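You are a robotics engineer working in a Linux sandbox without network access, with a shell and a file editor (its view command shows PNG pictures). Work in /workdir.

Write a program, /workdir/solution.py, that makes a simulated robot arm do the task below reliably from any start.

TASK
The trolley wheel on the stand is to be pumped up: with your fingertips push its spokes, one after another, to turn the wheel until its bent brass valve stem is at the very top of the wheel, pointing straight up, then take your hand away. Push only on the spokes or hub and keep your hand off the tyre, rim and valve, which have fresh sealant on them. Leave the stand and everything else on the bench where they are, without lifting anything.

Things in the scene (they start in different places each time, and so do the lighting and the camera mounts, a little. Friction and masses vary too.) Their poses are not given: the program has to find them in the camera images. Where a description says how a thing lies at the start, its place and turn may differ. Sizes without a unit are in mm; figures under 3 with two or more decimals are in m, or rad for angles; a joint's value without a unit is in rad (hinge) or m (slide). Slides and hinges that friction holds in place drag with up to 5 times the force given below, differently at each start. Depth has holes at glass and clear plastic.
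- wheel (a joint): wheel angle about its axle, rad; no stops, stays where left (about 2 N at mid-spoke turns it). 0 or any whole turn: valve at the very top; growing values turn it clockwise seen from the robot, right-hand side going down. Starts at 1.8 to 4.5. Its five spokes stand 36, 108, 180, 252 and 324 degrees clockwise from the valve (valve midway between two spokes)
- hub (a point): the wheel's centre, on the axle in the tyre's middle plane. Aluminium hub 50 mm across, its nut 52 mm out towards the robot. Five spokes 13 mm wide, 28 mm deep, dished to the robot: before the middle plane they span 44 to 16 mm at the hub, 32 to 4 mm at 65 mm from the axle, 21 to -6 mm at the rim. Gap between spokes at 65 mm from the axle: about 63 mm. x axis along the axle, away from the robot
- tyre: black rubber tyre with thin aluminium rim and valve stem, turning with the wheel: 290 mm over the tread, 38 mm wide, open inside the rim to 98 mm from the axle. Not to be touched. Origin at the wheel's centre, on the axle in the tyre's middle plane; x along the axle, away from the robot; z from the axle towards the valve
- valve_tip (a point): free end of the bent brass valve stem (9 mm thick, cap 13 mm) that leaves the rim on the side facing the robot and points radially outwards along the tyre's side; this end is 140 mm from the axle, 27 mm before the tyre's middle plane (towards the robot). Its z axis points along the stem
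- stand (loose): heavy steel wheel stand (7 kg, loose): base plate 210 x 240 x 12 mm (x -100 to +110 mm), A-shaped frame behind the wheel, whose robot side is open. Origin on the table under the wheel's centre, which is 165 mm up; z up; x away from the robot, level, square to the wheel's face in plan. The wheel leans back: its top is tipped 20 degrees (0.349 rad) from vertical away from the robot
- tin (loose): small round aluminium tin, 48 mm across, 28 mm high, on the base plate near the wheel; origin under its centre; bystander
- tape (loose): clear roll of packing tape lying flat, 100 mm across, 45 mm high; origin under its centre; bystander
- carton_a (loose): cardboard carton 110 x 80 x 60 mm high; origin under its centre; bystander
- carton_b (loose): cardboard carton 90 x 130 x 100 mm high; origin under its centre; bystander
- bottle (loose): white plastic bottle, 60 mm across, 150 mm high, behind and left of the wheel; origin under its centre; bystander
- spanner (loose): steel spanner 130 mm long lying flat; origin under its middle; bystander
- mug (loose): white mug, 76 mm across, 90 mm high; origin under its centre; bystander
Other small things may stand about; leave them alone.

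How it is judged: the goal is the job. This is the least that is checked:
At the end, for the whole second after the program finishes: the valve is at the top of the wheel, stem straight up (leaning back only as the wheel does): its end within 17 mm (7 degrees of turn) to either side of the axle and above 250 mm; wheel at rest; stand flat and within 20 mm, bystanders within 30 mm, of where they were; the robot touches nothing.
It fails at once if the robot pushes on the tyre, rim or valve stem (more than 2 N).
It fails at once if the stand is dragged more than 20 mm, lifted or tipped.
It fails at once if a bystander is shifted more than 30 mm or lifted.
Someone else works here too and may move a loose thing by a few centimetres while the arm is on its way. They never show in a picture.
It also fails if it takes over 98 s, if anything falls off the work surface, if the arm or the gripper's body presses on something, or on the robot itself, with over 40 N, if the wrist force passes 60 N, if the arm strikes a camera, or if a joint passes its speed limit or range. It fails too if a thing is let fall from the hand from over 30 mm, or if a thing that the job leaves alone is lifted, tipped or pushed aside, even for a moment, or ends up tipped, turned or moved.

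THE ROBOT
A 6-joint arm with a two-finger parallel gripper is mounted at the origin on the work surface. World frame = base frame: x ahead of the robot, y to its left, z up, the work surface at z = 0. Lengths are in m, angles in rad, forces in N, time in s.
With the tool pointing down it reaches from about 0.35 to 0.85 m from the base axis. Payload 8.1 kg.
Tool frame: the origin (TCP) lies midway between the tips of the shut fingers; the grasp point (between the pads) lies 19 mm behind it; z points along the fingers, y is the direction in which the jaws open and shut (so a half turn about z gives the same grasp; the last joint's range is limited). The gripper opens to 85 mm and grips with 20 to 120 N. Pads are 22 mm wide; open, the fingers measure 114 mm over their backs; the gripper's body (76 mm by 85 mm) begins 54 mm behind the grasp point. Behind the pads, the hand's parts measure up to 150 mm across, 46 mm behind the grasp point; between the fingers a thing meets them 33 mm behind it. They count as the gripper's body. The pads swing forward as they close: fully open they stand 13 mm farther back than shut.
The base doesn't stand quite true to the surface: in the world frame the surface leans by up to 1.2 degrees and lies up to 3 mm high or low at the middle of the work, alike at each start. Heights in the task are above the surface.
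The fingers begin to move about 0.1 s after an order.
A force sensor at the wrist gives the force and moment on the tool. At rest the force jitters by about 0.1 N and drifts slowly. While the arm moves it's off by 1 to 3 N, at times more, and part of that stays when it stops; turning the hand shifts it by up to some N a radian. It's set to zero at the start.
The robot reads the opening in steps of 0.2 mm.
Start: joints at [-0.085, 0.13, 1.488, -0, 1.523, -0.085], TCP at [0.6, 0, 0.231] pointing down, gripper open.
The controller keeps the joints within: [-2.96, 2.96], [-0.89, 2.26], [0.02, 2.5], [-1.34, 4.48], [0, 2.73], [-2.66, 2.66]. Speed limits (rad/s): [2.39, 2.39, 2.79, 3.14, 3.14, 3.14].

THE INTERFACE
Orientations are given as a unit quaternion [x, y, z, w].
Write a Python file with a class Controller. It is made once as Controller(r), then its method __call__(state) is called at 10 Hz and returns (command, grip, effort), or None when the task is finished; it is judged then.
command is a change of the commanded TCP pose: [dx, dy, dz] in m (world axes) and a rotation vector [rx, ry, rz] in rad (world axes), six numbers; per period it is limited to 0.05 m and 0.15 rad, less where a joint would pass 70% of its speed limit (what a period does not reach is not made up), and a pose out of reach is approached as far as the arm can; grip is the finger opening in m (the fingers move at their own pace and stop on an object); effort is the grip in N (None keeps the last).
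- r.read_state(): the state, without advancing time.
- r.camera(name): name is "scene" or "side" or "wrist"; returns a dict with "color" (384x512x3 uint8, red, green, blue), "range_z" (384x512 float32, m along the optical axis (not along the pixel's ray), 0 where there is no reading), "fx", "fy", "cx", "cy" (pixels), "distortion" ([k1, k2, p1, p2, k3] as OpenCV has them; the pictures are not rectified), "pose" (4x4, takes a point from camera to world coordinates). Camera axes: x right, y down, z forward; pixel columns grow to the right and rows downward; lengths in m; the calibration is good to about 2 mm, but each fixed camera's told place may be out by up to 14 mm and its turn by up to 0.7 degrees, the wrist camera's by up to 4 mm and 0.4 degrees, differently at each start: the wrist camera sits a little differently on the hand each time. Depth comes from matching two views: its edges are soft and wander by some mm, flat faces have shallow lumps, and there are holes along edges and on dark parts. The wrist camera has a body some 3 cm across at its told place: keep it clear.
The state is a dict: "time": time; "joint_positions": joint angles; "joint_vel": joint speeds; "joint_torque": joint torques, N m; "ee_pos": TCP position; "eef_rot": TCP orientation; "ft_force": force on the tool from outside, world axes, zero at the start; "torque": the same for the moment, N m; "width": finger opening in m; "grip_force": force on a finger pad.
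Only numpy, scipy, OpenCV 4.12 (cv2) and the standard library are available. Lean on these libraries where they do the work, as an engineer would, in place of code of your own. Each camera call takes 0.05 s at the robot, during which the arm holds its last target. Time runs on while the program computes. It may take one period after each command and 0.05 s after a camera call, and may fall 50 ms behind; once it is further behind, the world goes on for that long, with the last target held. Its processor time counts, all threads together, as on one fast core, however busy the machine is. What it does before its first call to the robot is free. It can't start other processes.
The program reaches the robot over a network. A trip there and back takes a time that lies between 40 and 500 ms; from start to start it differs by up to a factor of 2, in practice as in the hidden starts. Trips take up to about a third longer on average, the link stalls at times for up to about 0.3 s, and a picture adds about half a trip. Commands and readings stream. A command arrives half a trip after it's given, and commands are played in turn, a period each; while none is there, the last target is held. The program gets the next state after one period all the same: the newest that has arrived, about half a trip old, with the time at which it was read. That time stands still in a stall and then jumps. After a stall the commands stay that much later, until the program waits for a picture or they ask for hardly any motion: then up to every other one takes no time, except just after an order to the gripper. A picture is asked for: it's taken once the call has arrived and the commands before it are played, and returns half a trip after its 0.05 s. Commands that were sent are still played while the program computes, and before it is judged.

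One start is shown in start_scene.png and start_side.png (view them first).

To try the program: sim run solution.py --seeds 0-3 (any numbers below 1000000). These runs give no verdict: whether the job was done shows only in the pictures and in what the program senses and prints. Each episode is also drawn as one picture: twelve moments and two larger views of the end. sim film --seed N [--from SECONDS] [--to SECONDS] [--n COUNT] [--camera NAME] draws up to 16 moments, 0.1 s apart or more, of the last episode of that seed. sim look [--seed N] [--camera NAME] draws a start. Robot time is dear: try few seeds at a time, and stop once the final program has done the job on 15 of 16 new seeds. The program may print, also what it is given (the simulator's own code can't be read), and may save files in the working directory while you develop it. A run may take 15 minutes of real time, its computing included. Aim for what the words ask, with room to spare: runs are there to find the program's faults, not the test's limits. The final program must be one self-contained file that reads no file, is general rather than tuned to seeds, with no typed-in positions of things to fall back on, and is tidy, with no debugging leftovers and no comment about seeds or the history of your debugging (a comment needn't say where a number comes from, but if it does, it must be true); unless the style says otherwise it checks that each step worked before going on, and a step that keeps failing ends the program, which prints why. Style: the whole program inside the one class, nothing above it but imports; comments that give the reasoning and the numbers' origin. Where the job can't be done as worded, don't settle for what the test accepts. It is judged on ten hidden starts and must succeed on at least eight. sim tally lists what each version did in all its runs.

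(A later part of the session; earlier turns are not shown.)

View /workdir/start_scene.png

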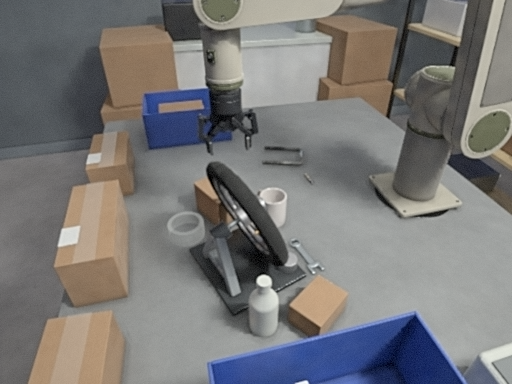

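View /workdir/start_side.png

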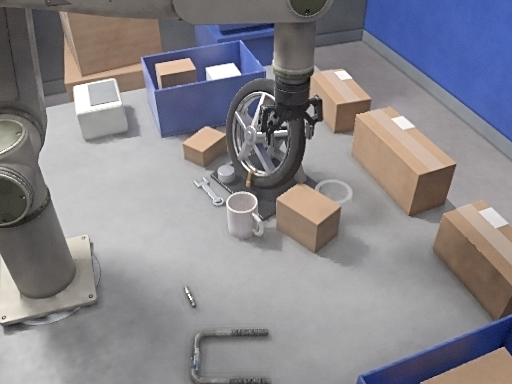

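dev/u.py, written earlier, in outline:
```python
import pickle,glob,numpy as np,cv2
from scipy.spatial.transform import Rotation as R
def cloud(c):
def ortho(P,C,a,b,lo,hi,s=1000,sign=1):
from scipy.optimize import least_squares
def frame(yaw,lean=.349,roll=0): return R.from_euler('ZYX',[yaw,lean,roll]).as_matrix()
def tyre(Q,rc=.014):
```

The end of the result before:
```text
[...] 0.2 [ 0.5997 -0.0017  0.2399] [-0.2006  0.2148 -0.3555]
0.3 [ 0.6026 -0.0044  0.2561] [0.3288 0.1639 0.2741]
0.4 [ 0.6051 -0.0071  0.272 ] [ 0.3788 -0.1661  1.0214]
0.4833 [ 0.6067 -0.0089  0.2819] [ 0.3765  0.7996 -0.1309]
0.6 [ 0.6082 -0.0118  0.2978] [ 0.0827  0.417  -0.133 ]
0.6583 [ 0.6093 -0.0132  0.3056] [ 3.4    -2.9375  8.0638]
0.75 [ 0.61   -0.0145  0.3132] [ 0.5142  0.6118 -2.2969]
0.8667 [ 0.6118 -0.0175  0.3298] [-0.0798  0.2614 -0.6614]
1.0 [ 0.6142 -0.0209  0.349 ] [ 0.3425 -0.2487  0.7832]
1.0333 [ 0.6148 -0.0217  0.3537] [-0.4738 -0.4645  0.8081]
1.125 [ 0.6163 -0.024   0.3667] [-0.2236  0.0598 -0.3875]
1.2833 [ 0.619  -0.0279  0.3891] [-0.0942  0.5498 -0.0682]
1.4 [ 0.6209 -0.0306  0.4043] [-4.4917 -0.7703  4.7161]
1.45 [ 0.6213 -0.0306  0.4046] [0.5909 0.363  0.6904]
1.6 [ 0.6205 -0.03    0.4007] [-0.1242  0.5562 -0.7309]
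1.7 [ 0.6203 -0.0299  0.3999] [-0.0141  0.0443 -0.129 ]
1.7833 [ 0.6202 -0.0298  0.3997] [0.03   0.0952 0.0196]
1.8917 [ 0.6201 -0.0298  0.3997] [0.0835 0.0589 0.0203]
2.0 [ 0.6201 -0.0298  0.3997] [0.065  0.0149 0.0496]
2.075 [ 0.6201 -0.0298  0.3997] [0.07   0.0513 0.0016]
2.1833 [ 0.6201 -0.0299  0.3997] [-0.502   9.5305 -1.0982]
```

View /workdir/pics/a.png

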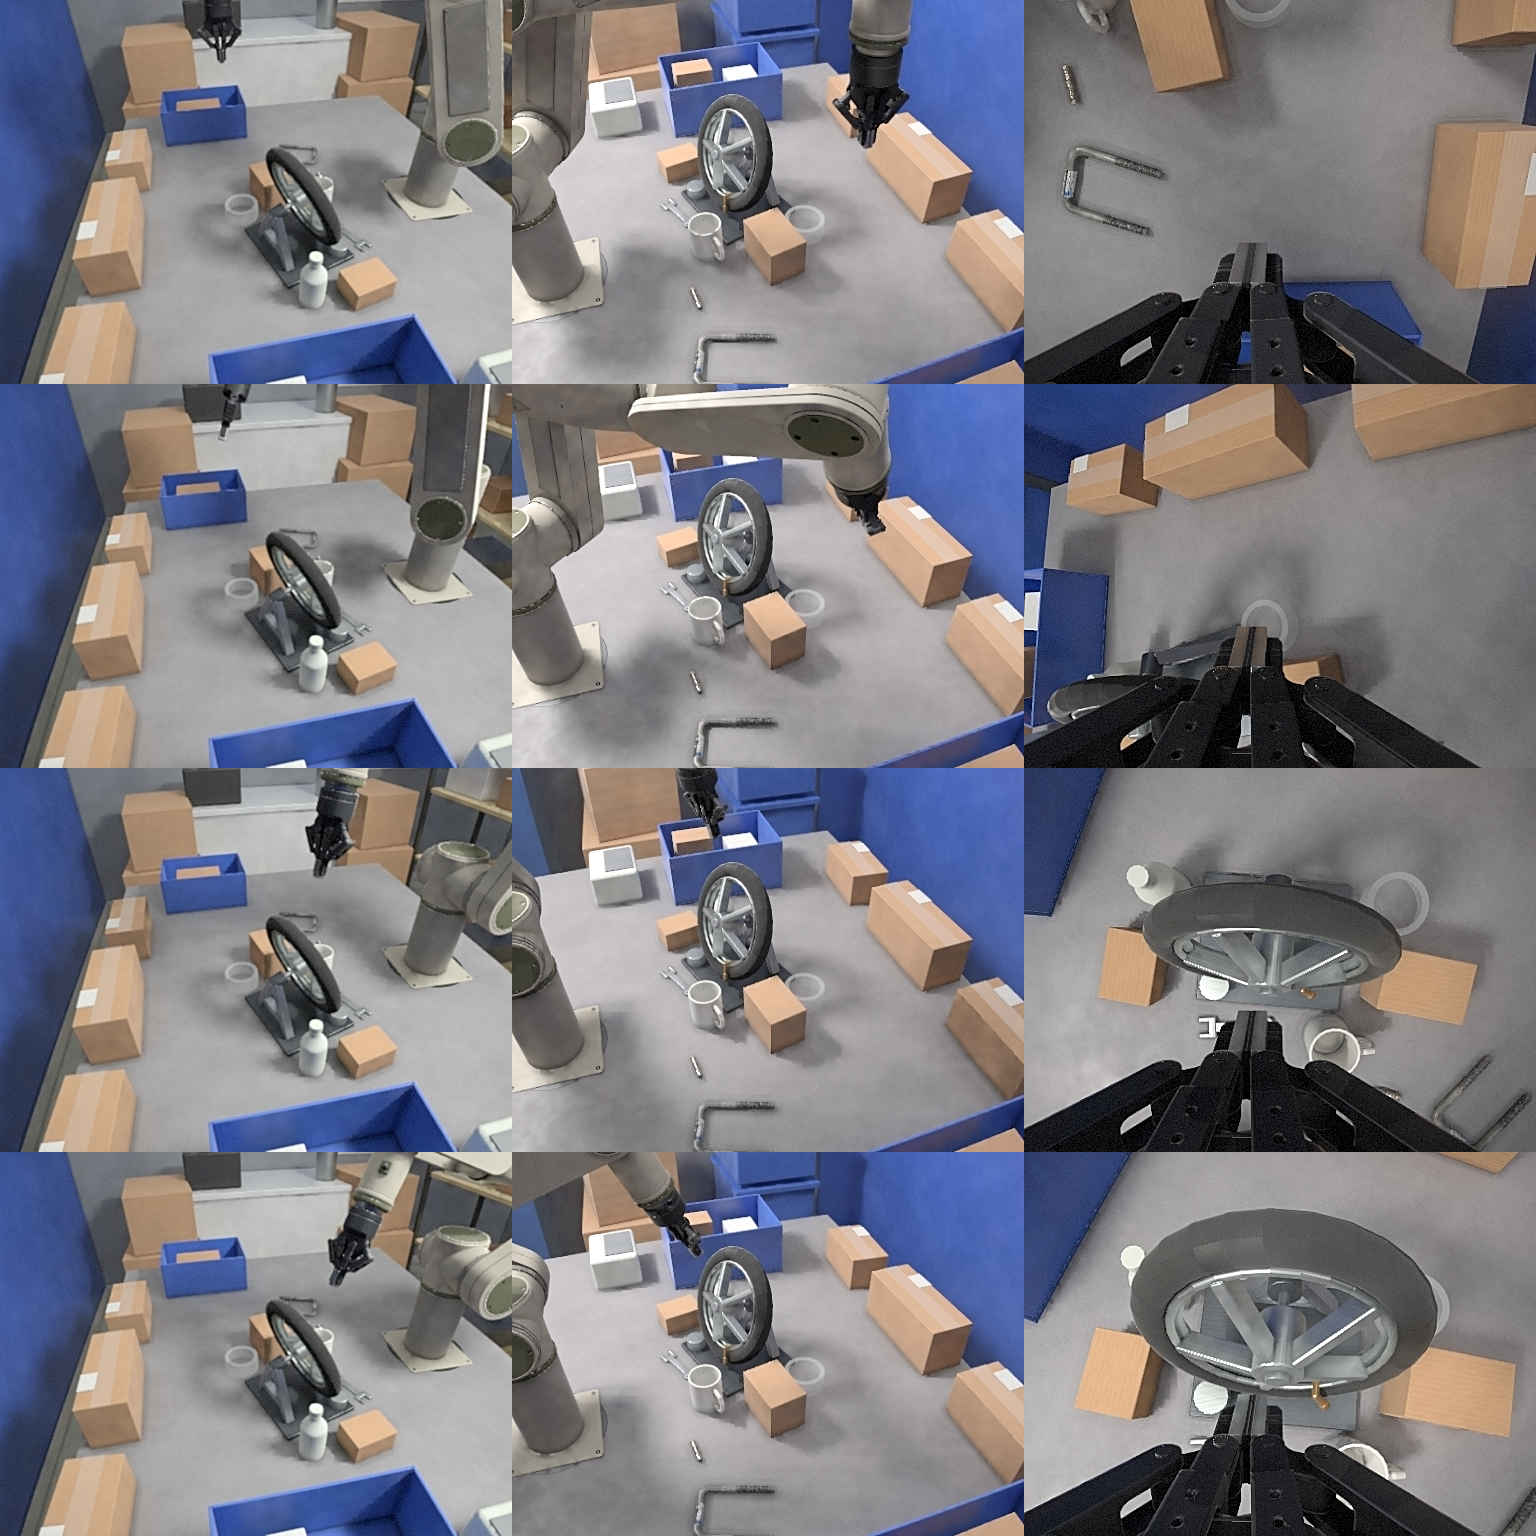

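```bash
cd /workdir; cat > dev/v4.py <<'E'
from u import *
log,pics=pickle.load(open('data/ex.pkl','rb'))
d=pics[0];P,C=cloud(d['wrist']);T=(P-d['st']['ee_pos'])@R.from_quat(d['st']['eef_rot']).as_matrix()
C=np.clip(C*3.,0,255).astype('u1')
a=np.hstack([ortho(T,C,1,2,(-.09,-.1),(.09,.02),s=4000),ortho(T,C,0,2,(-.05,-.1),(.05,.02),s=4000)])
a[::40]=128;a[:,::40]=128
d=pics[3];P,C=cloud(d['wrist'])
x=np.array([0.4765,0.1215,0.165,0.3092,.349])
def tor(Q):return np.hypot(np.hypot(Q[:,1],Q[:,2])-.126,Q[:,0])-.019
Q=(P-x[:3])@frame(x[3]);k=(abs(tor(Q))<.015)&(np.hypot(Q[:,1],Q[:,2])>.11)
x=least_squares(lambda x:tor((P[k]-x[:3])@frame(x[3],x[4])),x,loss='cauchy',f_scale=.002).x;print(x)
Q=(P-x[:3])@frame(x[3],x[4]);k=(Q[:,0]<.06)&(Q[:,0]>-.07);Q=Q[k];C=C[k]
b=np.hstack([ortho(np.c_[Q[:,0],np.hypot(Q[:,1],Q[:,2]),Q[:,0]*0],C,0,1,(-.07,0),(.07,.16),s=3000),ortho(Q,C,1,2,(-.16,-.16),(.16,.16),s=1500,sign=-1)])
b[::30,:420]=128;b[:,:420:30]=128
z=np.zeros((480,220,3),'u1')
s=cv2.resize(pics[0]['side']['color'][20:160,290:430,::-1],None,fx=4,fy=4,interpolation=cv2.INTER_CUBIC)
s2=cv2.resize(pics[0]['wrist']['color'][230:370,160:300,::-1],None,fx=4,fy=4,interpolation=cv2.INTER_CUBIC)
cv2.imwrite('pics/a.png',np.vstack([a,np.hstack([b,z]),np.clip(np.hstack([s,s2])*1.8,0,255)]))
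E
python3 dev/v4.py
```

View /workdir/pics/a.png

```text
[0.4686 0.1245 0.1669 0.3164 0.3643]
[ WARN:0@1.895] global loadsave.cpp:1063 imwrite_ Unsupported depth image for selected encoder is fallbacked to CV_8U.
```

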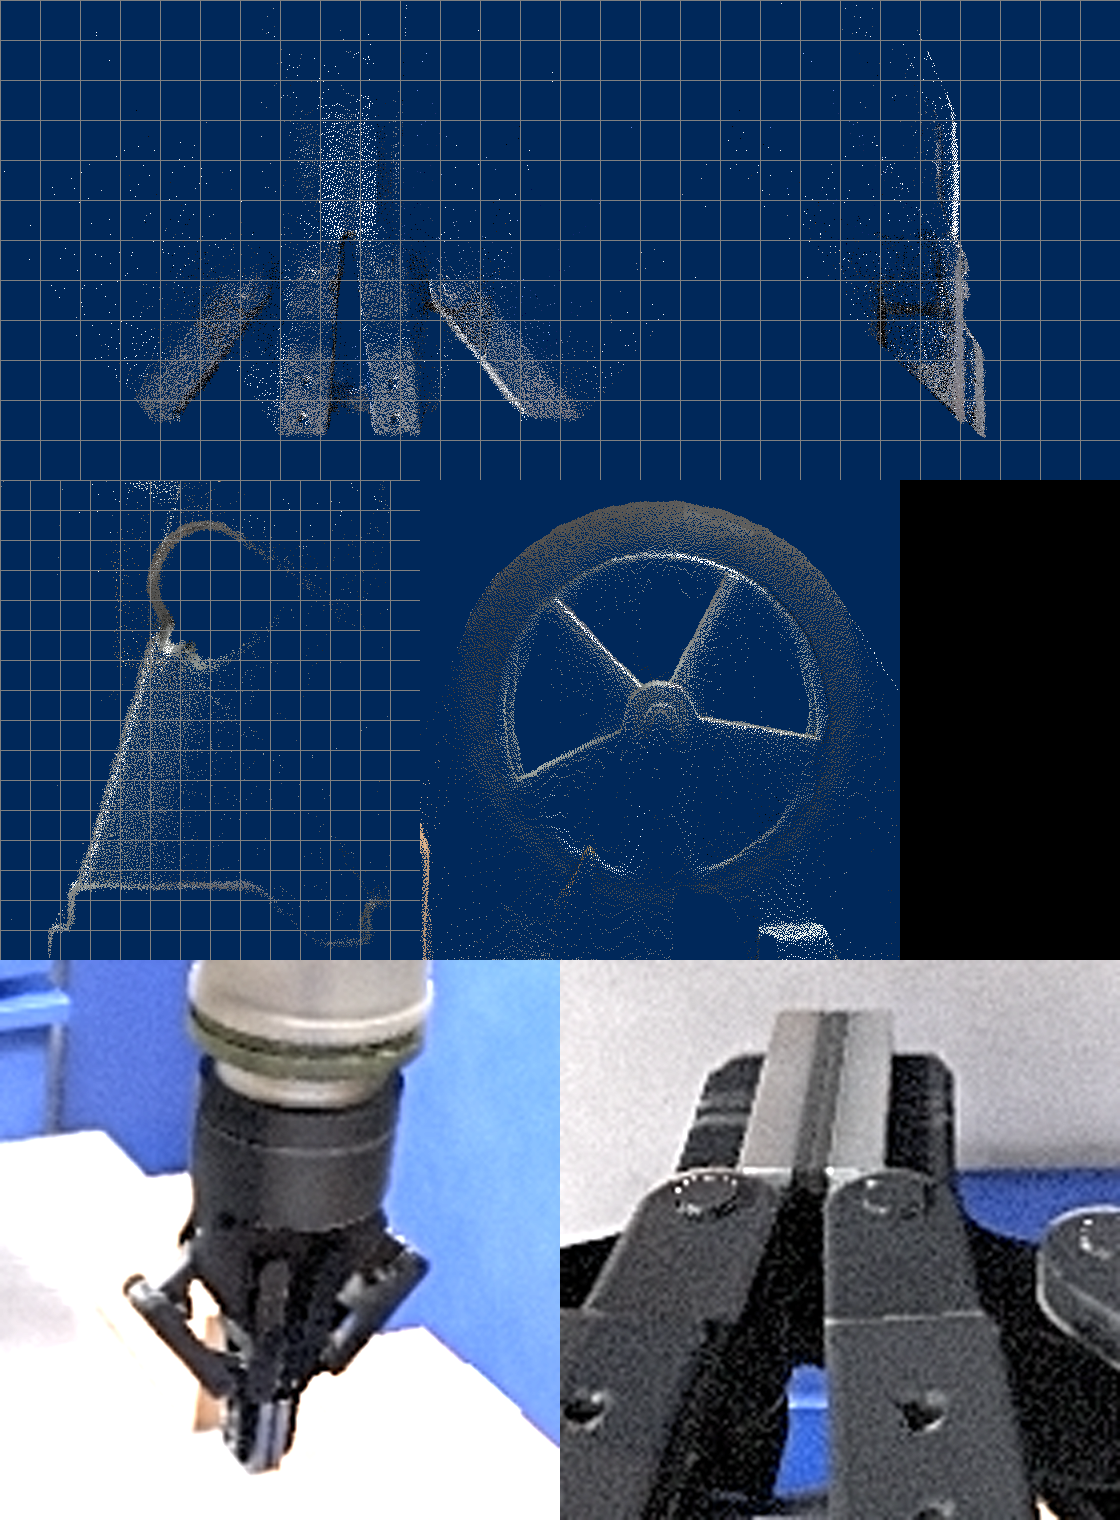

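```bash
cd /workdir; cat > solution.py <<'E'
import cv2
import numpy as np
from scipy.optimize import least_squares
from scipy.spatial.transform import Rotation


class Controller:
    """Turns the wheel, spoke after spoke, until its valve is at the top.

    The wheel goes the shorter way round.  The shut fingertips enter a gap on the side that has
    to go down, push the spoke below them along an arc, and come out again; the valve rises on
    the other side, away from the hand.  The wrist camera measures the wheel before and after
    every stroke.

    A wheel is [hub x, y, z, yaw, lean, angle].  A place on its face is given by its bearing
    (clockwise from the top), its radius, and how far it is in front of the tyre's middle plane.
    """

    class Failure(Exception):
        """A step could not be done; the message says why."""

    # The wheel, from the task's description.
    HUB_HEIGHT = 0.165
    LEAN = 0.349
    TYRE_RING, TYRE_HALF = 0.126, 0.019  # a torus, 290 mm over the tread and 38 mm wide
    SPOKE_STEP = 2 * np.pi / 5
    SPOKE_HALF, SPOKE_DEPTH = 0.0065, 0.028

    # The arm, fitted to logged joint angles and TCP poses.
    SHOULDER_HEIGHT, SIDE_OFFSET, UPPER_ARM = 0.3181, 0.0512, 0.3691
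    FOREARM, ELBOW_OFFSET, WRIST_TO_TCP = 0.5534, 0.0616, 0.3648
    SHOULDER_MIN, ELBOW_MAX = -0.85, 2.44  # a little inside the limits of -0.89 and 2.5

    # The hand as boxes in the tool frame, (half x, y from, y to, z from, z to), mirrored in y.
    # Sizes from the description, filled in from wrist-camera depth pictures of the fingers.
    HAND_SHUT = ((0.011, 0, 0.0075, -0.038, 0), (0.008, 0, 0.0145, -0.040, -0.007),
                 (0.014, 0, 0.020, -0.070, -0.038), (0.014, 0, 0.040, -0.065, -0.050),
                 (0.020, 0, 0.065, -0.110, -0.065), (0.038, 0, 0.043, -0.180, -0.073))
    HAND_OPEN = ((0.011, 0.0425, 0.057, -0.065, -0.013), (0.014, 0.030, 0.075, -0.110, -0.065),
                 (0.038, 0, 0.043, -0.180, -0.073))
    OPEN, SHUT, EFFORT = 0.085, 0.0, 60.0

    # The stroke.
    PUSH_RADIUS = 0.058  # about midway between the hub (25 mm) and the rim (98 mm)
    PUSH_FRONT = 0.013  # there a spoke spans 6 to 34 mm; the tilted tip leads with its near edge
    HOVER_FRONT = 0.065  # clear of the spokes (44 mm) and the nut (52 mm)
    STROKE_END = np.radians(108)  # where a spoke stands when the valve is at the top
    STROKE_MAX = np.radians(84)  # one spoke step, and room to make up for a short stroke
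    PUSH_PITCH = np.radians(50)  # from straight down; flatter nears the wrist's singularity
    SURVEY_PITCH = np.radians(30)  # has the whole wheel in the picture from the survey place
    MIN_CLEARANCE = 0.006  # hand to tyre, rim and valve: more than the camera's 4 mm error
    TOLERANCE = np.radians(2.5)  # well inside the 7 degrees allowed

    PERIOD = 0.1
    TRAVEL_SPEED, NEAR_SPEED, PUSH_SPEED, TURN_SPEED = 0.14, 0.06, 0.03, 0.6  # means; m/s, rad/s
    TOUCH_FORCE = 6.0  # above the sensor's 1 to 3 N of error in motion
    JAM_FORCE = 22.0  # twice the 11 N that the stiffest wheel needs at PUSH_RADIUS
    LAST_STROKE_TIME = 78.0  # leaves time for one stroke and the way out before 98 s
    MAX_SETBACKS = 3

    def __init__(self, r):
        self.robot = r
        self.state = None
        self.position = self.rotation = None  # the commanded TCP pose
        self.grip = self.OPEN
        self.wheel = None
        self.overrun = 0.0  # how much farther than planned a stroke takes its spoke
        self.forces = []
        self.shut_points = self.box_points(self.HAND_SHUT)
        self.open_points = self.box_points(self.HAND_OPEN)
        self.steps = self.job()

    def __call__(self, state):
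        self.state = state
        self.forces = self.forces[-2:] + [np.array(state["ft_force"])]
        try:
            return next(self.steps), self.grip, self.EFFORT
        except StopIteration:
            return None
        except self.Failure as failure:
            print(f"Giving up: {failure}")
            return None

    # ------------------------------------------------------------------ the job

    def job(self):
        """Yields one command per period."""
        self.position, self.rotation = self.measured_pose()
        yield from self.leave_start()
        yield from self.survey()
        for _ in range(2):
            try:
                yield from self.turn_wheel()
            except self.Failure:
                yield from self.go_to_survey()
                raise
            yield from self.survey()
            if abs(self.wheel[5]) < 2 * self.TOLERANCE:  # this view is from twice as far
                print(f"Done: the valve is {np.degrees(self.wheel[5]):+.1f} degrees from the top.")
                return
        raise self.Failure(f"the valve stays {np.degrees(self.wheel[5]):+.0f} degrees from the top")

    def leave_start(self):
        """Rises out of the start pose, where the open fingers may straddle the tyre.

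        Straight up would bring a finger against the back of the leaning tyre, so the hand rises
        along the wheel's plane, having first moved across it to where it has the most room.
        """
        # The tread can be all but touching the palm: ease off it before stopping to look.
        yield self.command(self.position + 0.003 * self.axes(0.0, self.LEAN)[:, 2], self.rotation)
        self.find_wheel()
        axle, _, up = self.axes(*self.wheel[3:5]).T
        hand = self.rotation.apply(self.open_points)

        def room(tip):
            gap = self.tyre_distance(self.to_wheel(hand + tip, self.wheel)).min()
            return min(gap, 0.012)

        shifts = sorted(np.linspace(-0.008, 0.008, 17), key=abs)  # ties go to the smallest
        eased = max((self.position + 0.012 * up + shift * axle for shift in shifts), key=room)
        above = eased + up * (self.survey_pose()[0][2] - eased[2]) / up[2]
        yield from self.move([(eased, self.rotation)], self.NEAR_SPEED)
        yield from self.move([(above, self.rotation)], self.TRAVEL_SPEED)

    def go_to_survey(self):
        yield from self.move([self.survey_pose()], self.TRAVEL_SPEED)
        yield from self.set_grip(self.OPEN)  # shut fingers would hide the top of the wheel
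        yield from self.settle()

    def survey(self):
        """Looks at the whole wheel from well away and tells which gap the valve is in."""
        for _ in range(self.MAX_SETBACKS):
            yield from self.go_to_survey()
            picture = self.robot.camera("wrist")
            if not self.measure_wheel(picture):
                self.find_wheel()
            elif self.find_valve(picture):
                return
        raise self.Failure("the wrist camera cannot make out the wheel and its valve")

    def turn_wheel(self):
        """Pushes one spoke after another until the valve is at the top."""
        yield from self.set_grip(self.SHUT)
        setbacks = 0
        while abs(self.wheel[5]) > self.TOLERANCE:
            if self.state["time"] > self.LAST_STROKE_TIME:
                raise self.Failure("no time is left for another stroke")
            side, turn, entry, arc = self.plan_stroke()
            hover = self.face_pose(entry, self.HOVER_FRONT)
            if np.linalg.norm(hover[0] - self.position) > 0.012:
                # Enter only straight after a look from close by: the stand may have been moved.
                yield from self.move([hover], self.TRAVEL_SPEED)
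                yield from self.look()
                continue
            goal = self.wheel[5] + side * turn
            completed = yield from self.stroke(side, entry, arc)
            if completed:
                self.wheel[5] = goal
                yield from self.look()
            else:
                yield from self.survey()  # the spokes alone no longer tell where the valve is
                yield from self.set_grip(self.SHUT)
            miss = side * (self.wheel[5] - goal)
            if completed and abs(miss) < np.radians(12):
                self.overrun += miss
                continue
            setbacks += 1
            if setbacks == self.MAX_SETBACKS:
                raise self.Failure("the fingers keep being blocked, or the wheel does not follow")

    def stroke(self, side, entry, arc):
        """In, along the arc, and out.  Returns False if force cut it short."""
        completed = False
        yield from self.move([self.face_pose(entry, self.HOVER_FRONT)], self.NEAR_SPEED)
        bearing = entry
        inward = [self.face_pose(entry, self.PUSH_FRONT)]
        if (yield from self.move(inward, self.NEAR_SPEED * 0.6, self.TOUCH_FORCE)):
            poses = [self.face_pose(b, self.PUSH_FRONT) for b in arc]
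            completed = yield from self.move(poses, self.PUSH_SPEED, self.JAM_FORCE)
            yield from self.pause(3)
            # Come off the spoke before drawing back, so as not to drag it.
            bearing = self.bearing_of(self.position) - side * np.radians(7)
            yield from self.move([self.face_pose(bearing, self.PUSH_FRONT)], self.PUSH_SPEED)
        yield from self.move([self.face_pose(bearing, self.HOVER_FRONT)], self.NEAR_SPEED)
        return completed

    def look(self):
        """Measures the wheel from where the hand is, or failing that from the survey place."""
        yield from self.settle()
        if not self.measure_wheel(self.robot.camera("wrist")):
            yield from self.survey()
            yield from self.set_grip(self.SHUT)

    # ------------------------------------------------------------------ planning

    def plan_stroke(self):
        """Returns the side (+1: clockwise), the turn, and the tip's entry bearing and arc.

        Every stroke leaves its spoke at STROKE_END, so the overrun seen after one stroke holds
        for the next, and the last one is the most exact.
        """
        side = -np.sign(self.wheel[5])
        turn = abs(self.wheel[5])
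        while turn > self.STROKE_MAX:
            turn -= self.SPOKE_STEP
        spoke = self.STROKE_END - turn

        def room(bearing):
            hand = self.hand_at(bearing)
            return self.spoke_distance(self.to_wheel(hand, self.wheel)).min()

        entry = max(side * (spoke - np.radians(np.arange(20, 46, 3))), key=room)
        end = side * self.STROKE_END
        for _ in range(3):
            end += side * (self.STROKE_END - self.overrun) - self.spoke_touching(end, side)
        arc = np.linspace(entry, end, 20)

        for bearing in arc[::3]:
            wheel = self.wheel.copy()
            wheel[5] += side * max(side * self.spoke_touching(bearing, side) - spoke, 0.0)
            hand = self.to_wheel(self.hand_at(bearing), wheel)
            gap = min(self.tyre_distance(hand).min(), self.valve_distance(hand).min())
            if gap < self.MIN_CLEARANCE:
                raise self.Failure("the arm cannot reach the spokes and keep clear of the tyre")
        return side, turn, entry, arc[1:]

    def spoke_touching(self, bearing, side):
        """The bearing of a spoke that lies against the leading side of the fingers."""
        x, y, z = ((self.hand_at(bearing) - self.wheel[:3]) @ self.axes(*self.wheel[3:5])).T
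        radius = np.hypot(y, z)
        inside = -x < self.spoke_front(radius)
        ahead = side * np.arctan2(-y, z)[inside] + np.arcsin(self.SPOKE_HALF / radius[inside])
        return side * ahead.max()

    def hand_at(self, bearing):
        tip, rotation = self.face_pose(bearing, self.PUSH_FRONT)
        return tip + rotation.apply(self.shut_points)

    def face_pose(self, bearing, front):
        place = [-front, -self.PUSH_RADIUS * np.sin(bearing), self.PUSH_RADIUS * np.cos(bearing)]
        return self.tool_pose(self.wheel[:3] + self.axes(*self.wheel[3:5]) @ place, self.PUSH_PITCH)

    def bearing_of(self, point):
        _, y, z = (point - self.wheel[:3]) @ self.axes(*self.wheel[3:5])
        return np.arctan2(-y, z)

    def survey_pose(self):
        """100 mm before the hub and 190 mm above it, which is 50 mm higher than the tread."""
        tip = self.wheel[:3] + self.axes(self.wheel[3], 0.0) @ [-0.10, 0.0, 0.19]
        return self.tool_pose(tip, self.SURVEY_PITCH)

    def tool_pose(self, tip, wanted_pitch):
        """Points the tool at the wheel, pitched from straight down as far as the arm allows.

        Pitching brings the wrist towards the base, where shoulder and elbow run out of range.
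        The camera is on the underside, from where it sees the wheel's face most squarely.
        """
        yaw = self.wheel[3]
        pitch = np.linspace(wanted_pitch, -0.2, 200)
        pointing = np.c_[np.sin(pitch) * np.cos(yaw), np.sin(pitch) * np.sin(yaw), -np.cos(pitch)]
        x, y, z = (tip - self.WRIST_TO_TCP * pointing).T
        out = np.sqrt(np.maximum(x**2 + y**2 - self.SIDE_OFFSET**2, 0.0))
        rise = z - self.SHOULDER_HEIGHT
        upper, fore = self.UPPER_ARM, np.hypot(self.FOREARM, self.ELBOW_OFFSET)
        cos_bend = (out**2 + rise**2 - upper**2 - fore**2) / (2 * upper * fore)
        bend = np.arccos(np.clip(cos_bend, -1, 1))
        elbow = bend - np.arctan2(self.ELBOW_OFFSET, self.FOREARM)
        shoulder = np.arctan2(out, rise) - np.arctan2(fore * np.sin(bend), upper + fore * cos_bend)
        reachable = (shoulder > self.SHOULDER_MIN) & (elbow < self.ELBOW_MAX) & (cos_bend < 1)
        if not reachable.any():
            raise self.Failure("the wheel is out of the arm's reach")
        return tip, Rotation.from_euler("ZY", [yaw, np.pi - pitch[reachable][0]])

    @staticmethod
    def box_points(boxes):
        """Points at most 5 mm apart on the faces of the boxes and of their mirror images."""
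        points = []
        for half_x, *limits in boxes:
            low, high = np.array([-half_x, *limits[::2]]), np.array([half_x, *limits[1::2]])
            lines = [np.linspace(a, b, int(np.ceil((b - a) / 0.005)) + 1) for a, b in zip(low, high)]
            grid = np.stack(np.meshgrid(*lines), -1).reshape(-1, 3)
            points.append(grid[((grid == low) | (grid == high)).any(axis=1)])
        points = np.vstack(points)
        return np.vstack([points, points * [1, -1, 1]])

    # ------------------------------------------------------------------ the wheel's shape

    @staticmethod
    def axes(yaw, lean, angle=0.0):
        return Rotation.from_euler("ZYX", [yaw, lean, angle]).as_matrix()

    def to_wheel(self, points, wheel):
        """World points in the tyre's frame: x along the axle, z towards the valve."""
        return (points - wheel[:3]) @ self.axes(*wheel[3:])

    @staticmethod
    def spoke_front(radius):
        """A spoke's front: 44 mm at the hub (radius 25 mm), 21 mm at the rim (98 mm)."""
        return 0.044 - (radius - 0.025) * (0.023 / 0.073)

    @staticmethod
    def box_distance(a, b):
        """Signed distance to a rectangle, from the distances beyond its two pairs of sides."""
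        return np.hypot(np.maximum(a, 0), np.maximum(b, 0)) + np.minimum(np.maximum(a, b), 0)

    def tyre_distance(self, points):
        """Signed distance to the tyre and rim; the rim's three beads are from depth pictures."""
        across, radius = np.abs(points[:, 0]), np.hypot(points[:, 1], points[:, 2])
        return np.minimum.reduce([np.hypot(radius - self.TYRE_RING, across) - self.TYRE_HALF,
                                  np.hypot(radius - 0.107, across - 0.011) - 0.004,
                                  np.hypot(radius - 0.104, across) - 0.006])

    def spoke_distance(self, points):
        """Signed distance to the spokes and the hub."""
        front, radius = -points[:, 0], np.hypot(points[:, 1], points[:, 2])
        off = np.arctan2(-points[:, 1], points[:, 2]) % self.SPOKE_STEP - self.SPOKE_STEP / 2
        middle = self.spoke_front(radius * np.cos(off)) - self.SPOKE_DEPTH / 2
        spokes = self.box_distance(np.abs(radius * np.sin(off)) - self.SPOKE_HALF,
                                   np.abs(front - middle) - self.SPOKE_DEPTH / 2)
        hub = self.box_distance(radius - 0.025, np.abs(front - 0.015) - 0.031)
        return np.minimum(np.maximum(spokes, radius - 0.102), hub)

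    def valve_distance(self, points):
        """Distance to a block round the bent stem: radius 98 to 140 mm, out to 34 mm."""
        x, y, z = points.T
        beyond = np.c_[np.abs(x + 0.017) - 0.017, np.abs(y) - 0.0065, np.abs(z - 0.119) - 0.021]
        return np.linalg.norm(np.maximum(beyond, 0), axis=1)

    # ------------------------------------------------------------------ seeing

    @staticmethod
    def camera_matrix(picture):
        return np.array([[picture["fx"], 0, picture["cx"]], [0, picture["fy"], picture["cy"]],
                         [0, 0, 1]])

    def cloud(self, picture):
        """World points of every other pixel each way, without those on the hand."""
        depth = picture["range_z"][::2, ::2]
        rows, columns = np.nonzero(depth)
        rays = cv2.undistortPoints(2.0 * np.c_[columns, rows][:, None], self.camera_matrix(picture),
                                   np.asarray(picture["distortion"]))[:, 0]
        points = np.c_[rays, np.ones(len(rays))] * depth[rows, columns][:, None]
        points = points @ picture["pose"][:3, :3].T + picture["pose"][:3, 3]
        x, y, z = self.rotation.inv().apply(points - self.position).T
        on_hand = np.zeros(len(points), bool)
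        pad = 0.006  # for soft depth edges and the camera's error
        for half_x, y0, y1, z0, z1 in self.HAND_OPEN if self.grip else self.HAND_SHUT:
            on_hand |= ((np.abs(x) < half_x + pad) & (np.abs(y) > y0 - pad) & (np.abs(y) < y1 + pad)
                        & (z > z0 - pad) & (z < z1 + pad))
        return points[~on_hand]

    @staticmethod
    def thin(points, spacing, most):
        """One point per cell, so that near surfaces do not outvote far ones."""
        cells = np.round(points / spacing).astype(np.int64) @ [1 << 40, 1 << 20, 1]
        points = points[np.unique(cells, return_index=True)[1]]
        return points[::len(points) // most + 1]

    def search_tyre(self, points, xs, ys, yaws):
        """The stand pose, on a grid, that puts the most points on the tyre's surface."""
        hubs = np.stack(np.meshgrid(xs, ys, [self.HUB_HEIGHT]), -1).reshape(-1, 3)
        squared = ((points[None] - hubs[:, None]) ** 2).sum(axis=2)
        hub_index, point_index = np.nonzero(np.abs(np.sqrt(squared) - self.TYRE_RING) < 0.03)
        offsets, squared = points[point_index] - hubs[hub_index], squared[hub_index, point_index]
        scores = []
        for yaw in yaws:
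            across = offsets @ self.axes(yaw, self.LEAN)[:, 0]
            radius = np.sqrt(np.maximum(squared - across**2, 0))
            miss = np.hypot(radius - self.TYRE_RING, across) - self.TYRE_HALF
            scores.append(np.bincount(hub_index, np.maximum(1 - (miss / 0.01) ** 2, 0), len(hubs)))
        best_yaw, best_hub = np.unravel_index(np.argmax(scores), (len(yaws), len(hubs)))
        return np.r_[hubs[best_hub], yaws[best_yaw], self.LEAN, 0.0]

    def fit(self, points, wheel, distance):
        """Refines the wheel so that the points near it lie on the surface `distance` describes."""
        for reach, noise in ((0.015, 0.004), (0.006, 0.0015)):
            start = wheel
            near = points[np.abs(distance(self.to_wheel(points, start))) < reach]

            def residuals(w):
                # Height and lean are known but for the bench's tilt; the rest is only damped.
                known = [(w[2] - self.HUB_HEIGHT) * 2, (w[4] - self.LEAN) * 0.2]
                return np.r_[distance(self.to_wheel(near, w)), known, (w - start) * 0.02]

            wheel = least_squares(residuals, start, loss="soft_l1", f_scale=noise, max_nfev=15,
                                  x_scale=[1, 1, 1, 10, 10, 10]).x
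        return wheel

    def find_wheel(self):
        """Finds the tyre anywhere within reach, with all three cameras."""
        clouds = [self.cloud(self.robot.camera(name)) for name in ("wrist", "scene", "side")]
        points = np.vstack(clouds)
        x, y, z = points.T
        # Only the wheel's upper half rises above the bystanders, the tallest being 150 mm.
        high = points[(z > 0.17) & (z < 0.32) & (x > 0.3) & (x < 0.9) & (np.abs(y) < 0.45)]
        wheel = self.search_tyre(self.thin(high, 0.01, 500), np.arange(0.35, 0.85, 0.01),
                                 np.arange(-0.35, 0.35, 0.01), np.arange(-0.9, 0.91, 0.1))
        # The fixed cameras may be 25 mm out here, so the wrist camera has the last word if
        # it sees a good piece of the tyre.
        points = self.thin(points[np.linalg.norm(points - wheel[:3], axis=1) < 0.18], 0.005, 5000)
        wheel = self.fit(points, wheel, self.tyre_distance)
        if (np.abs(self.tyre_distance(self.to_wheel(points, wheel))) < 0.006).sum() < 300:
            raise self.Failure("no wheel is to be seen")
        close = self.thin(clouds[0], 0.003, 10**6)
        if (np.abs(self.tyre_distance(self.to_wheel(close, wheel))) < 0.006).sum() > 500:
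            wheel = self.fit(close, wheel, self.tyre_distance)
        self.wheel = wheel

    def measure_wheel(self, picture):
        """Updates the wheel from a wrist picture of its face.  Returns whether it fitted.

        The spokes give the angle only to a fifth of a turn; of the five choices the one nearest
        the expected angle is kept.
        """
        points = self.cloud(picture)
        points = points[(np.linalg.norm(points - self.wheel[:3], axis=1) < 0.22)
                        & (points[:, 2] > 0.025)]
        # Search round the last pose, since someone may have moved the stand by some centimetres.
        shifts = np.linspace(-0.07, 0.07, 21)
        wheel = self.search_tyre(self.thin(points, 0.008, 1200), self.wheel[0] + shifts,
                                 self.wheel[1] + shifts, self.wheel[3] + np.linspace(-0.3, 0.3, 11))
        points = self.thin(points, 0.003, 8000)
        wheel = self.fit(points, wheel, self.tyre_distance)

        x, y, z = self.to_wheel(points, wheel).T
        radius = np.hypot(y, z)
        on_spoke = (np.abs(radius - 0.063) < 0.027) & (np.abs(-x - self.spoke_front(radius)) < 0.01)
        if on_spoke.sum() < 60:
            return False
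        phase = np.exp(5j * np.arctan2(-y, z)[on_spoke]).mean()
        angle = wheel[5] + np.angle(phase) / 5 - self.SPOKE_STEP / 2
        wheel[5] = angle + self.SPOKE_STEP * np.round((self.wheel[5] - angle) / self.SPOKE_STEP)
        wheel = self.fit(points, wheel,
                         lambda p: np.minimum(self.tyre_distance(p), self.spoke_distance(p)))

        miss = np.abs(self.tyre_distance(self.to_wheel(points, wheel)))
        on_tyre, near_tyre = (miss < 0.003).sum(), (miss < 0.012).sum()
        if abs(phase) < 0.5 or on_tyre < max(400, 0.5 * near_tyre):
            return False
        self.wheel = wheel
        return True

    def find_valve(self, picture):
        """Sets the wheel's angle by the gap that shows brass.  Returns whether one clearly does."""
        hue, saturation, value = cv2.split(cv2.cvtColor(picture["color"], cv2.COLOR_RGB2HSV))
        brass = (hue > 8) & (hue < 35) & (saturation > 70) & (value > 40)
        to_camera = np.linalg.inv(picture["pose"])
        angles = self.wheel[5] + self.SPOKE_STEP * np.arange(5)
        counts = []
        for angle in angles:
            ends = [[-0.027, 0, 0.105], [-0.027, 0, 0.140]] @ self.axes(*self.wheel[3:5], angle).T
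            ends = (ends + self.wheel[:3]) @ to_camera[:3, :3].T + to_camera[:3, 3]
            pixels = cv2.projectPoints(ends, np.zeros(3), np.zeros(3), self.camera_matrix(picture),
                                       np.asarray(picture["distortion"]))[0][:, 0]
            stem = np.zeros(brass.shape, np.uint8)
            cv2.line(stem, *map(tuple, pixels.round().astype(int).tolist()), 1,
                     int(0.016 * picture["fx"] / ends[:, 2].mean()))
            # Cardboard has much the same colour, but lies well beyond the stem.
            not_beyond = picture["range_z"] < ends[:, 2].max() + 0.03
            counts.append((brass & (stem > 0) & not_beyond).sum())
        second, best = np.sort(counts)[-2:]
        if best < max(20, 2 * second):
            return False
        self.wheel[5] = (angles[np.argmax(counts)] + np.pi) % (2 * np.pi) - np.pi
        return True

    # ------------------------------------------------------------------ moving

    def measured_pose(self):
        return np.array(self.state["ee_pos"]), Rotation.from_quat(self.state["eef_rot"])

    def command(self, position, rotation):
        step = np.r_[position - self.position, (rotation * self.rotation.inv()).as_rotvec()]
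        self.position, self.rotation = position, rotation
        return step

    def pause(self, periods):
        for _ in range(periods):
            yield np.zeros(6)

    def move(self, poses, speed, force_limit=np.inf):
        """Goes through evenly spaced poses, starting and stopping smoothly.

        Returns False, having stopped, if the force changes by more than the limit.  The median
        of three readings ignores the jolts that a stall of the link gives.
        """
        poses = [(self.position, self.rotation)] + poses
        legs = [(p, r, q - p, (s * r.inv()).as_rotvec()) for (p, r), (q, s) in zip(poses, poses[1:])]
        duration = max(sum(np.linalg.norm(leg[2]) for leg in legs) / speed,
                       sum(np.linalg.norm(leg[3]) for leg in legs) / self.TURN_SPEED)
        periods = int(duration / self.PERIOD) + 3
        rest_force = np.median(self.forces, axis=0)
        for i in range(1, periods + 1):
            if np.linalg.norm(np.median(self.forces, axis=0) - rest_force) > force_limit:
                return False
            progress = len(legs) * (1 - np.cos(np.pi * i / periods)) / 2
            index = min(int(progress), len(legs) - 1)
            position, rotation, shift, turn = legs[index]
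            part = progress - index
            yield self.command(position + part * shift, Rotation.from_rotvec(part * turn) * rotation)
        return True

    def settle(self):
        """Waits until the readings, which come late, show the arm at rest at its target."""
        for _ in range(30):
            position, rotation = self.measured_pose()
            if (np.linalg.norm(position - self.position) < 0.004
                    and (rotation * self.rotation.inv()).magnitude() < 0.02
                    and np.abs(self.state["joint_vel"]).max() < 0.02):
                self.position, self.rotation = position, rotation
                return
            yield from self.pause(1)
        raise self.Failure("the arm does not reach the place it was sent to")

    def set_grip(self, width):
        self.grip = width
        for _ in range(40):
            if abs(self.state["width"] - width) < 0.003:
                return
            yield from self.pause(1)
        raise self.Failure("the fingers do not open or shut")
E
cat > dev/off.py <<'E'
import sys;sys.path.insert(0,'.')
from u import *
from solution import Controller
import time
c=Controller(None);c.MIN_CLEARANCE=-1
for x,y,yaw in [(.42,0,0),(.44,0,0),(.46,0,0),(.47,.125,.32),(.47,0,.4),(.5,0,0),(.55,0,0),(.68,0,-.37),(.75,.1,.4)]:
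    wt=ws=wv=1;ph=[]
    for a in np.radians([4,15,30,50,72,83,103,150,179,-4,-40,-83]):
        c.wheel=np.array([x,y,.165,yaw,.349,a]);t=time.time()
        side,turn,entry,arc=c.plan_stroke();t=time.time()-t
        sp=c.STROKE_END-turn
        e=c.spoke_distance(c.to_wheel(c.hand_at(entry),c.wheel)).min();ws=min(ws,e)
        for b in np.r_[entry,arc]:
            w=c.wheel.copy();w[5]+=side*max(side*c.spoke_touching(b,side)-sp,0)
            h=c.to_wheel(c.hand_at(b),w);wt=min(wt,c.tyre_distance(h).min());wv=min(wv,c.valve_distance(h).min())
            ph.append(np.degrees(np.arccos(-c.face_pose(b,c.PUSH_FRONT)[1].as_matrix()[2,2])))
    print((x,y,yaw),'tyre %.1f valve %.1f spoke@entry %.1f'%(wt*1e3,wv*1e3,ws*1e3),'pitch %.0f-%.0f'%(min(ph),max(ph)),np.degrees([entry,arc[-1]]),'%.2f'%t)
class Rb:
    def camera(s,n):return s.d[n]
c.robot=Rb()
for f in sorted(glob.glob('data/cap_*.pkl')):
    c.robot.d=d=pickle.load(open(f,'rb'));c.state=d['st'];c.position,c.rotation=c.measured_pose()
    t=time.process_time();c.find_wheel();t=time.process_time()-t
    h=c.position+c.rotation.apply(c.open_points);ax,_,up=c.axes(*c.wheel[3:5]).T
    print(c.wheel,'%.2f'%t,[round(1e3*c.tyre_distance(c.to_wheel(h+s*up+k*ax,c.wheel)).min(),1) for s,k in((0,0),(.015,-.006),(.015,0),(.015,.006))])
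log,pics=pickle.load(open('data/ex.pkl','rb'));c.grip=0
for d in pics[2:]:
    c.state=d['st'];c.position,c.rotation=c.measured_pose();c.wheel=np.array([.5,.15,.165,.2,.349,0])
    t=time.process_time();print(c.measure_wheel(d['wrist']),c.find_valve(d['wrist']),c.wheel,time.process_time()-t)
E
OMP_NUM_THREADS=1 python3 dev/off.py
```

```text
(0.42, 0, 0) tyre 13.2 valve 14.8 spoke@entry 0.4 pitch 21-23 [-13.      92.3098] 0.05
(0.44, 0, 0) tyre 17.1 valve 19.3 spoke@entry 1.0 pitch 25-27 [-13.      91.8017] 0.04
(0.46, 0, 0) tyre 19.7 valve 23.0 spoke@entry 2.7 pitch 28-30 [-13.     91.324] 0.04
(0.47, 0.125, 0.32) tyre 22.7 valve 22.2 spoke@entry 3.1 pitch 31-36 [-13.    90.81] 0.05
(0.47, 0, 0.4) tyre 20.7 valve 22.3 spoke@entry 2.4 pitch 28-44 [-13.      89.9749] 0.05
(0.5, 0, 0) tyre 25.0 valve 23.3 spoke@entry 4.1 pitch 34-38 [-13.      90.7049] 0.05
(0.55, 0, 0) tyre 26.4 valve 32.7 spoke@entry 7.3 pitch 41-47 [-13.      89.9461] 0.05
(0.68, 0, -0.37) tyre 27.0 valve 39.4 spoke@entry 9.6 pitch 50-50 [-13.      89.2404] 0.04
(0.75, 0.1, 0.4) tyre 27.0 valve 39.4 spoke@entry 9.6 pitch 50-50 [-13.      89.2404] 0.04
[ 0.5545 -0.0115  0.1688 -0.3061  0.3745  0.    ] 0.84 [np.float64(-1.3), np.float64(14.6), np.float64(12.7), np.float64(10.3)]
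[ 0.5655 -0.0296  0.1657 -0.1066  0.3698 -0.    ] 0.53 [np.float64(1.0), np.float64(10.1), np.float64(15.0), np.float64(12.8)]
[0.4692 0.1213 0.1677 0.3035 0.3614 0.    ] 0.66 [np.float64(8.3), np.float64(16.0), np.float64(16.8), np.float64(18.6)]
[ 0.5371  0.0446  0.1741  0.2894  0.4817 -0.    ] 0.69 [np.float64(0.2), np.float64(16.1), np.float64(13.1), np.float64(10.2)]
[ 0.6816  0.0311  0.1645 -0.3158  0.3558  0.    ] 0.56 [np.float64(20.2), np.float64(29.9), np.float64(24.2), np.float64(18.7)]
[ 0.5602 -0.0585  0.1637 -0.3355  0.3696  0.    ] 0.64 [np.float64(3.1), np.float64(3.4), np.float64(8.4), np.float64(13.6)]
True True [0.4676 0.1248 0.1675 0.3145 0.3674 2.6544] 0.4071510389999986
True True [0.4682 0.1251 0.1668 0.3148 0.3656 2.6535] 0.542546569999999
```

```bash
cd /workdir; python3 - <<'E'
s=open('solution.py').read()
a=s.index("        for reach, noise in");b=s.index("    def find_wheel")
s=s[:a]+'''        # Height and lean are known but for the bench's tilt and the camera's error.
        known = np.array([0, 0, self.HUB_HEIGHT, 0, self.LEAN, 0])
        play = np.array([np.inf, np.inf, 0.012, np.inf, 0.03, np.inf])
        for reach, noise in ((0.015, 0.004), (0.006, 0.0015)):
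            start = wheel
            near = points[np.abs(distance(self.to_wheel(points, start))) < reach]

            def residuals(w):
                # The slight damping holds still what the points leave open.
                return np.r_[distance(self.to_wheel(near, w)), 0.02 * (w - start)]

            wheel = least_squares(residuals, start, bounds=(known - play, known + play),
                                  loss="soft_l1", f_scale=noise, max_nfev=15,
                                  x_scale=[1, 1, 1, 10, 10, 10]).x
        return wheel

'''+s[b:]
open('solution.py','w').write(s)
E
OMP_NUM_THREADS=1 python3 dev/off.py | tail -8
cat > dev/tail.py <<'E'

import pickle,time
Base=Controller
class Controller(Base):
    def __init__(s,r):
        s.log=[];s.pics=[];s.tag='';super().__init__(r)
    def __call__(s,st):
        if not s.log: print('tq0',np.round(st['joint_torque'][:3],2))
        c=super().__call__(st);s.log.append((st,s.position,s.tag))
        if c is None:
            name='/workdir/data/run_%d.pkl'%(time.time()*1000);print(name)
            pickle.dump((s.log,s.pics,s.robot.camera('side')),open(name,'wb'))
        return c
    def show(s,t,ok=''): print('%5.1f'%s.state['time'],t,ok,np.round(s.wheel[:3]*1e3,1),np.round(np.degrees(s.wheel[3:]),1),'ov %.1f'%np.degrees(s.overrun))
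    def find_wheel(s): super().find_wheel();s.show('find')
    def leave_start(s):
        s.tag='leave';yield from super().leave_start();s.tag=''
    def measure_wheel(s,p):
        w=s.wheel.copy();ok=super().measure_wheel(p);s.show('meas',ok);s.pics.append((p,s.state,w,s.wheel.copy(),s.grip));return ok
    def find_valve(s,p):
        ok=super().find_valve(p);s.show('valve',ok);return ok
    def stroke(s,side,entry,arc):
        n=len(s.log);s.tag='stroke';ok=yield from super().stroke(side,entry,arc);s.tag=''
        F=np.array([l[0]['ft_force'] for l in s.log[n:]]);F=np.linalg.norm(F-F[0],axis=1)
        print('      stroke',ok,np.round(np.degrees([entry,arc[-1]])),'F p90 %.1f max %.1f'%(np.percentile(F,90),F.max()));return ok
E
cat solution.py dev/tail.py > dbg.py; sim run dbg.py --seeds 0-3
```

```text
[ 0.5545 -0.0115  0.1688 -0.3066  0.3747  0.    ] 0.52 [np.float64(-1.3), np.float64(14.6), np.float64(12.7), np.float64(10.3)]
[ 0.5654 -0.0296  0.1658 -0.107   0.37    0.    ] 0.32 [np.float64(1.0), np.float64(10.1), np.float64(15.0), np.float64(12.8)]
[0.4692 0.1213 0.1678 0.3038 0.3615 0.    ] 0.53 [np.float64(8.3), np.float64(16.0), np.float64(16.8), np.float64(18.6)]
[ 0.5481  0.0481  0.169   0.2686  0.379  -0.    ] 0.55 [np.float64(0.0), np.float64(16.0), np.float64(13.6), np.float64(11.2)]
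[ 0.6816  0.0311  0.1645 -0.3159  0.3559 -0.    ] 0.48 [np.float64(20.3), np.float64(29.9), np.float64(24.2), np.float64(18.7)]
[ 0.5602 -0.0584  0.1637 -0.3357  0.3698  0.    ] 0.57 [np.float64(3.1), np.float64(3.4), np.float64(8.4), np.float64(13.6)]
True True [0.4676 0.1248 0.1675 0.3145 0.3675 2.6544] 0.4035531999999993
True True [0.4682 0.1251 0.1668 0.3148 0.3656 2.6535] 0.5471848030000004
seed 0: ran (39.62 s, 0.57 s of it while the program computed)
  peaks (forces smoothed over 0.04 s; joint_speed as a share of its limit): {'wrist_N': 12.54, 'joint_speed': 0.3}
  printed:
    tq0 [ -0.41 -56.33 -50.29]
      0.0 find  [548.1  48.1 168.9] [15.5 21.7  0. ] ov 0.0
      6.3 meas True [548.9  50.6 170.5] [14.8 20.8 11.3] ov 0.0
      6.3 valve True [548.9  50.6 170.5] [ 14.8  20.8 155.3] ov 0.0
      9.1 meas True [548.3  51.3 170.2] [ 14.7  20.7 155.6] ov 0.0
          stroke True [ 14. -90.] F p90 10.5 max 11.3
     17.4 meas True [548.6  51.9 171. ] [14.8 20.7 84.6] ov 0.0
     18.4 meas True [548.4  51.7 170.8] [14.7 20.7 84.6] ov 0.0
          stroke True [-63. -90.] F p90 9.9 max 11.7
     24.1 meas True [548.5  51.9 170.9] [14.8 20.7 81.5] ov 0.0
     25.7 meas True [548.3  51.4 170.3] [14.8 20.7 81.6] ov -9.5
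          stroke True [ 12. -99.] F p90 9.2 max 9.6
     34.4 meas True [548.5  52.  171.1] [14.8 20.7  2.2] ov -9.5
     37.5 meas True [548.9  50.8 170.6] [14.8 20.8  2.4] ov -11.7
     37.5 valve True [548.9  50.8 170.6] [14.8 20.8  2.4] ov -11.7
    Done: the valve is +2.4 degrees from the top.
    /workdir/data/run_1799221391020.pkl
seed 1: ran (33.13 s, 0.37 s of it while the program computed)
  peaks (forces smoothed over 0.04 s; joint_speed as a share of its limit): {'wrist_N': 9.09, 'joint_speed': 0.26}
  printed:
    tq0 [ -0.4  -56.34 -50.29]
      0.0 find  [469.3 121.3 167.9] [17.4 20.7  0. ] ov 0.0
      6.5 meas True [475.5 120.9 168.9] [17.8 20.6  7.7] ov 0.0
      6.5 valve True [475.5 120.9 168.9] [ 17.8  20.6 151.7] ov 0.0
      9.4 meas True [474.4 121.  169.4] [ 17.8  20.6 151.8] ov 0.0
          stroke True [ 10. -91.] F p90 7.1 max 7.8
     17.8 meas True [474.5 120.9 169.9] [17.7 20.5 78. ] ov 0.0
     19.5 meas True [474.4 120.9 169.3] [17.8 20.6 78. ] ov -6.0
          stroke True [  8. -96.] F p90 6.2 max 7.5
     27.9 meas True [474.6 120.8 169.9] [17.8 20.5 -2.1] ov -6.0
     30.9 meas True [475.3 120.9 168.8] [17.8 20.6 -1.9] ov -3.9
     30.9 valve True [475.3 120.9 168.8] [17.8 20.6 -1.9] ov -3.9
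    Done: the valve is -1.9 degrees from the top.
    /workdir/data/run_1799221371523.pkl
seed 2: ran (39.56 s, 0.53 s of it while the program computed)
  peaks (forces smoothed over 0.04 s; joint_speed as a share of its limit): {'wrist_N': 7.64, 'joint_speed': 0.27}
  printed:
    tq0 [ -0.41 -56.35 -50.29]
      0.0 find  [565.8 -29.7 165.6] [-5.9 21.1  0. ] ov 0.0
      5.8 meas True [569.4 -25.5 167.1] [ -5.3  21.  -19.5] ov 0.0
      5.8 valve True [569.4 -25.5 167.1] [  -5.3   21.  -163.5] ov 0.0
      8.8 meas True [568.9 -25.6 168.1] [  -5.2   20.9 -163.6] ov 0.0
          stroke True [56. 90.] F p90 5.0 max 6.4
     14.8 meas True [569.1 -25.6 168.1] [  -5.2   20.9 -149.2] ov 0.0
     16.4 meas True [568.8 -25.7 167.8] [  -5.2   21.  -149.4] ov -5.2
          stroke True [-4. 95.] F p90 5.6 max 6.0
     24.7 meas True [569.1 -25.7 168.1] [ -5.2  20.9 -72.2] ov -5.2
     26.3 meas True [568.8 -25.7 167.8] [ -5.2  20.9 -72.3] ov -5.4
          stroke True [ 1. 95.] F p90 5.5 max 8.9
     34.5 meas True [569.  -25.6 168.1] [-5.2 20.9 -0.1] ov -5.4
     37.4 meas True [569.3 -25.4 166.9] [-5.3 21.  -0.2] ov -5.5
     37.4 valve True [569.3 -25.4 166.9] [-5.3 21.  -0.2] ov -5.5
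    Done: the valve is -0.2 degrees from the top.
    /workdir/data/run_1799221390904.pkl
seed 3: ran (38.18 s, 0.84 s of it while the program computed)
  peaks (forces smoothed over 0.04 s; joint_speed as a share of its limit): {'wrist_N': 8.75, 'joint_speed': 0.27}
  printed:
    tq0 [ -0.59 -54.98 -49.41]
      0.0 find  [553.6 -10.9 169. ] [-18.1  21.7   0. ] ov 0.0
      5.2 meas True [554.1 -11.5 169.1] [-17.   21.   35.1] ov 0.0
      5.2 valve True [554.1 -11.5 169.1] [-17.   21.  179.1] ov 0.0
      8.1 meas True [553.6 -11.  168.4] [-17.2  20.9 179.2] ov 0.0
          stroke True [-38. -89.] F p90 5.0 max 6.4
     14.6 meas True [553.8 -10.8 168.9] [-17.2  20.9 146.7] ov 0.0
     16.2 meas True [553.9 -11.2 168.5] [-17.1  20.9 147. ] ov -2.7
          stroke True [  2. -92.] F p90 5.6 max 6.0
     24.2 meas True [553.7 -10.9 168.9] [-17.2  20.8  73.5] ov -2.7
     25.6 meas True [553.8 -11.2 168.4] [-17.1  20.9  73.6] ov -4.2
          stroke True [  1. -93.] F p90 5.4 max 6.0
     33.5 meas True [553.8 -10.8 169. ] [-17.1  20.8  -0.4] ov -4.2
     36.3 meas True [554.2 -11.6 169.1] [-17.   20.9  -0.2] ov -3.8
     36.3 valve True [554.2 -11.6 169.1] [-17.   20.9  -0.2] ov -3.8
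    Done: the valve is -0.2 degrees from the top.
    /workdir/data/run_1799221386624.pkl
seed 0 drawn, picture: /workdir/pics/film_11_0.png
seed 1 drawn, picture: /workdir/pics/film_11_1.png
seed 2 drawn, picture: /workdir/pics/film_11_2.png
seed 3 drawn, picture: /workdir/pics/film_11_3.png
4 run
```

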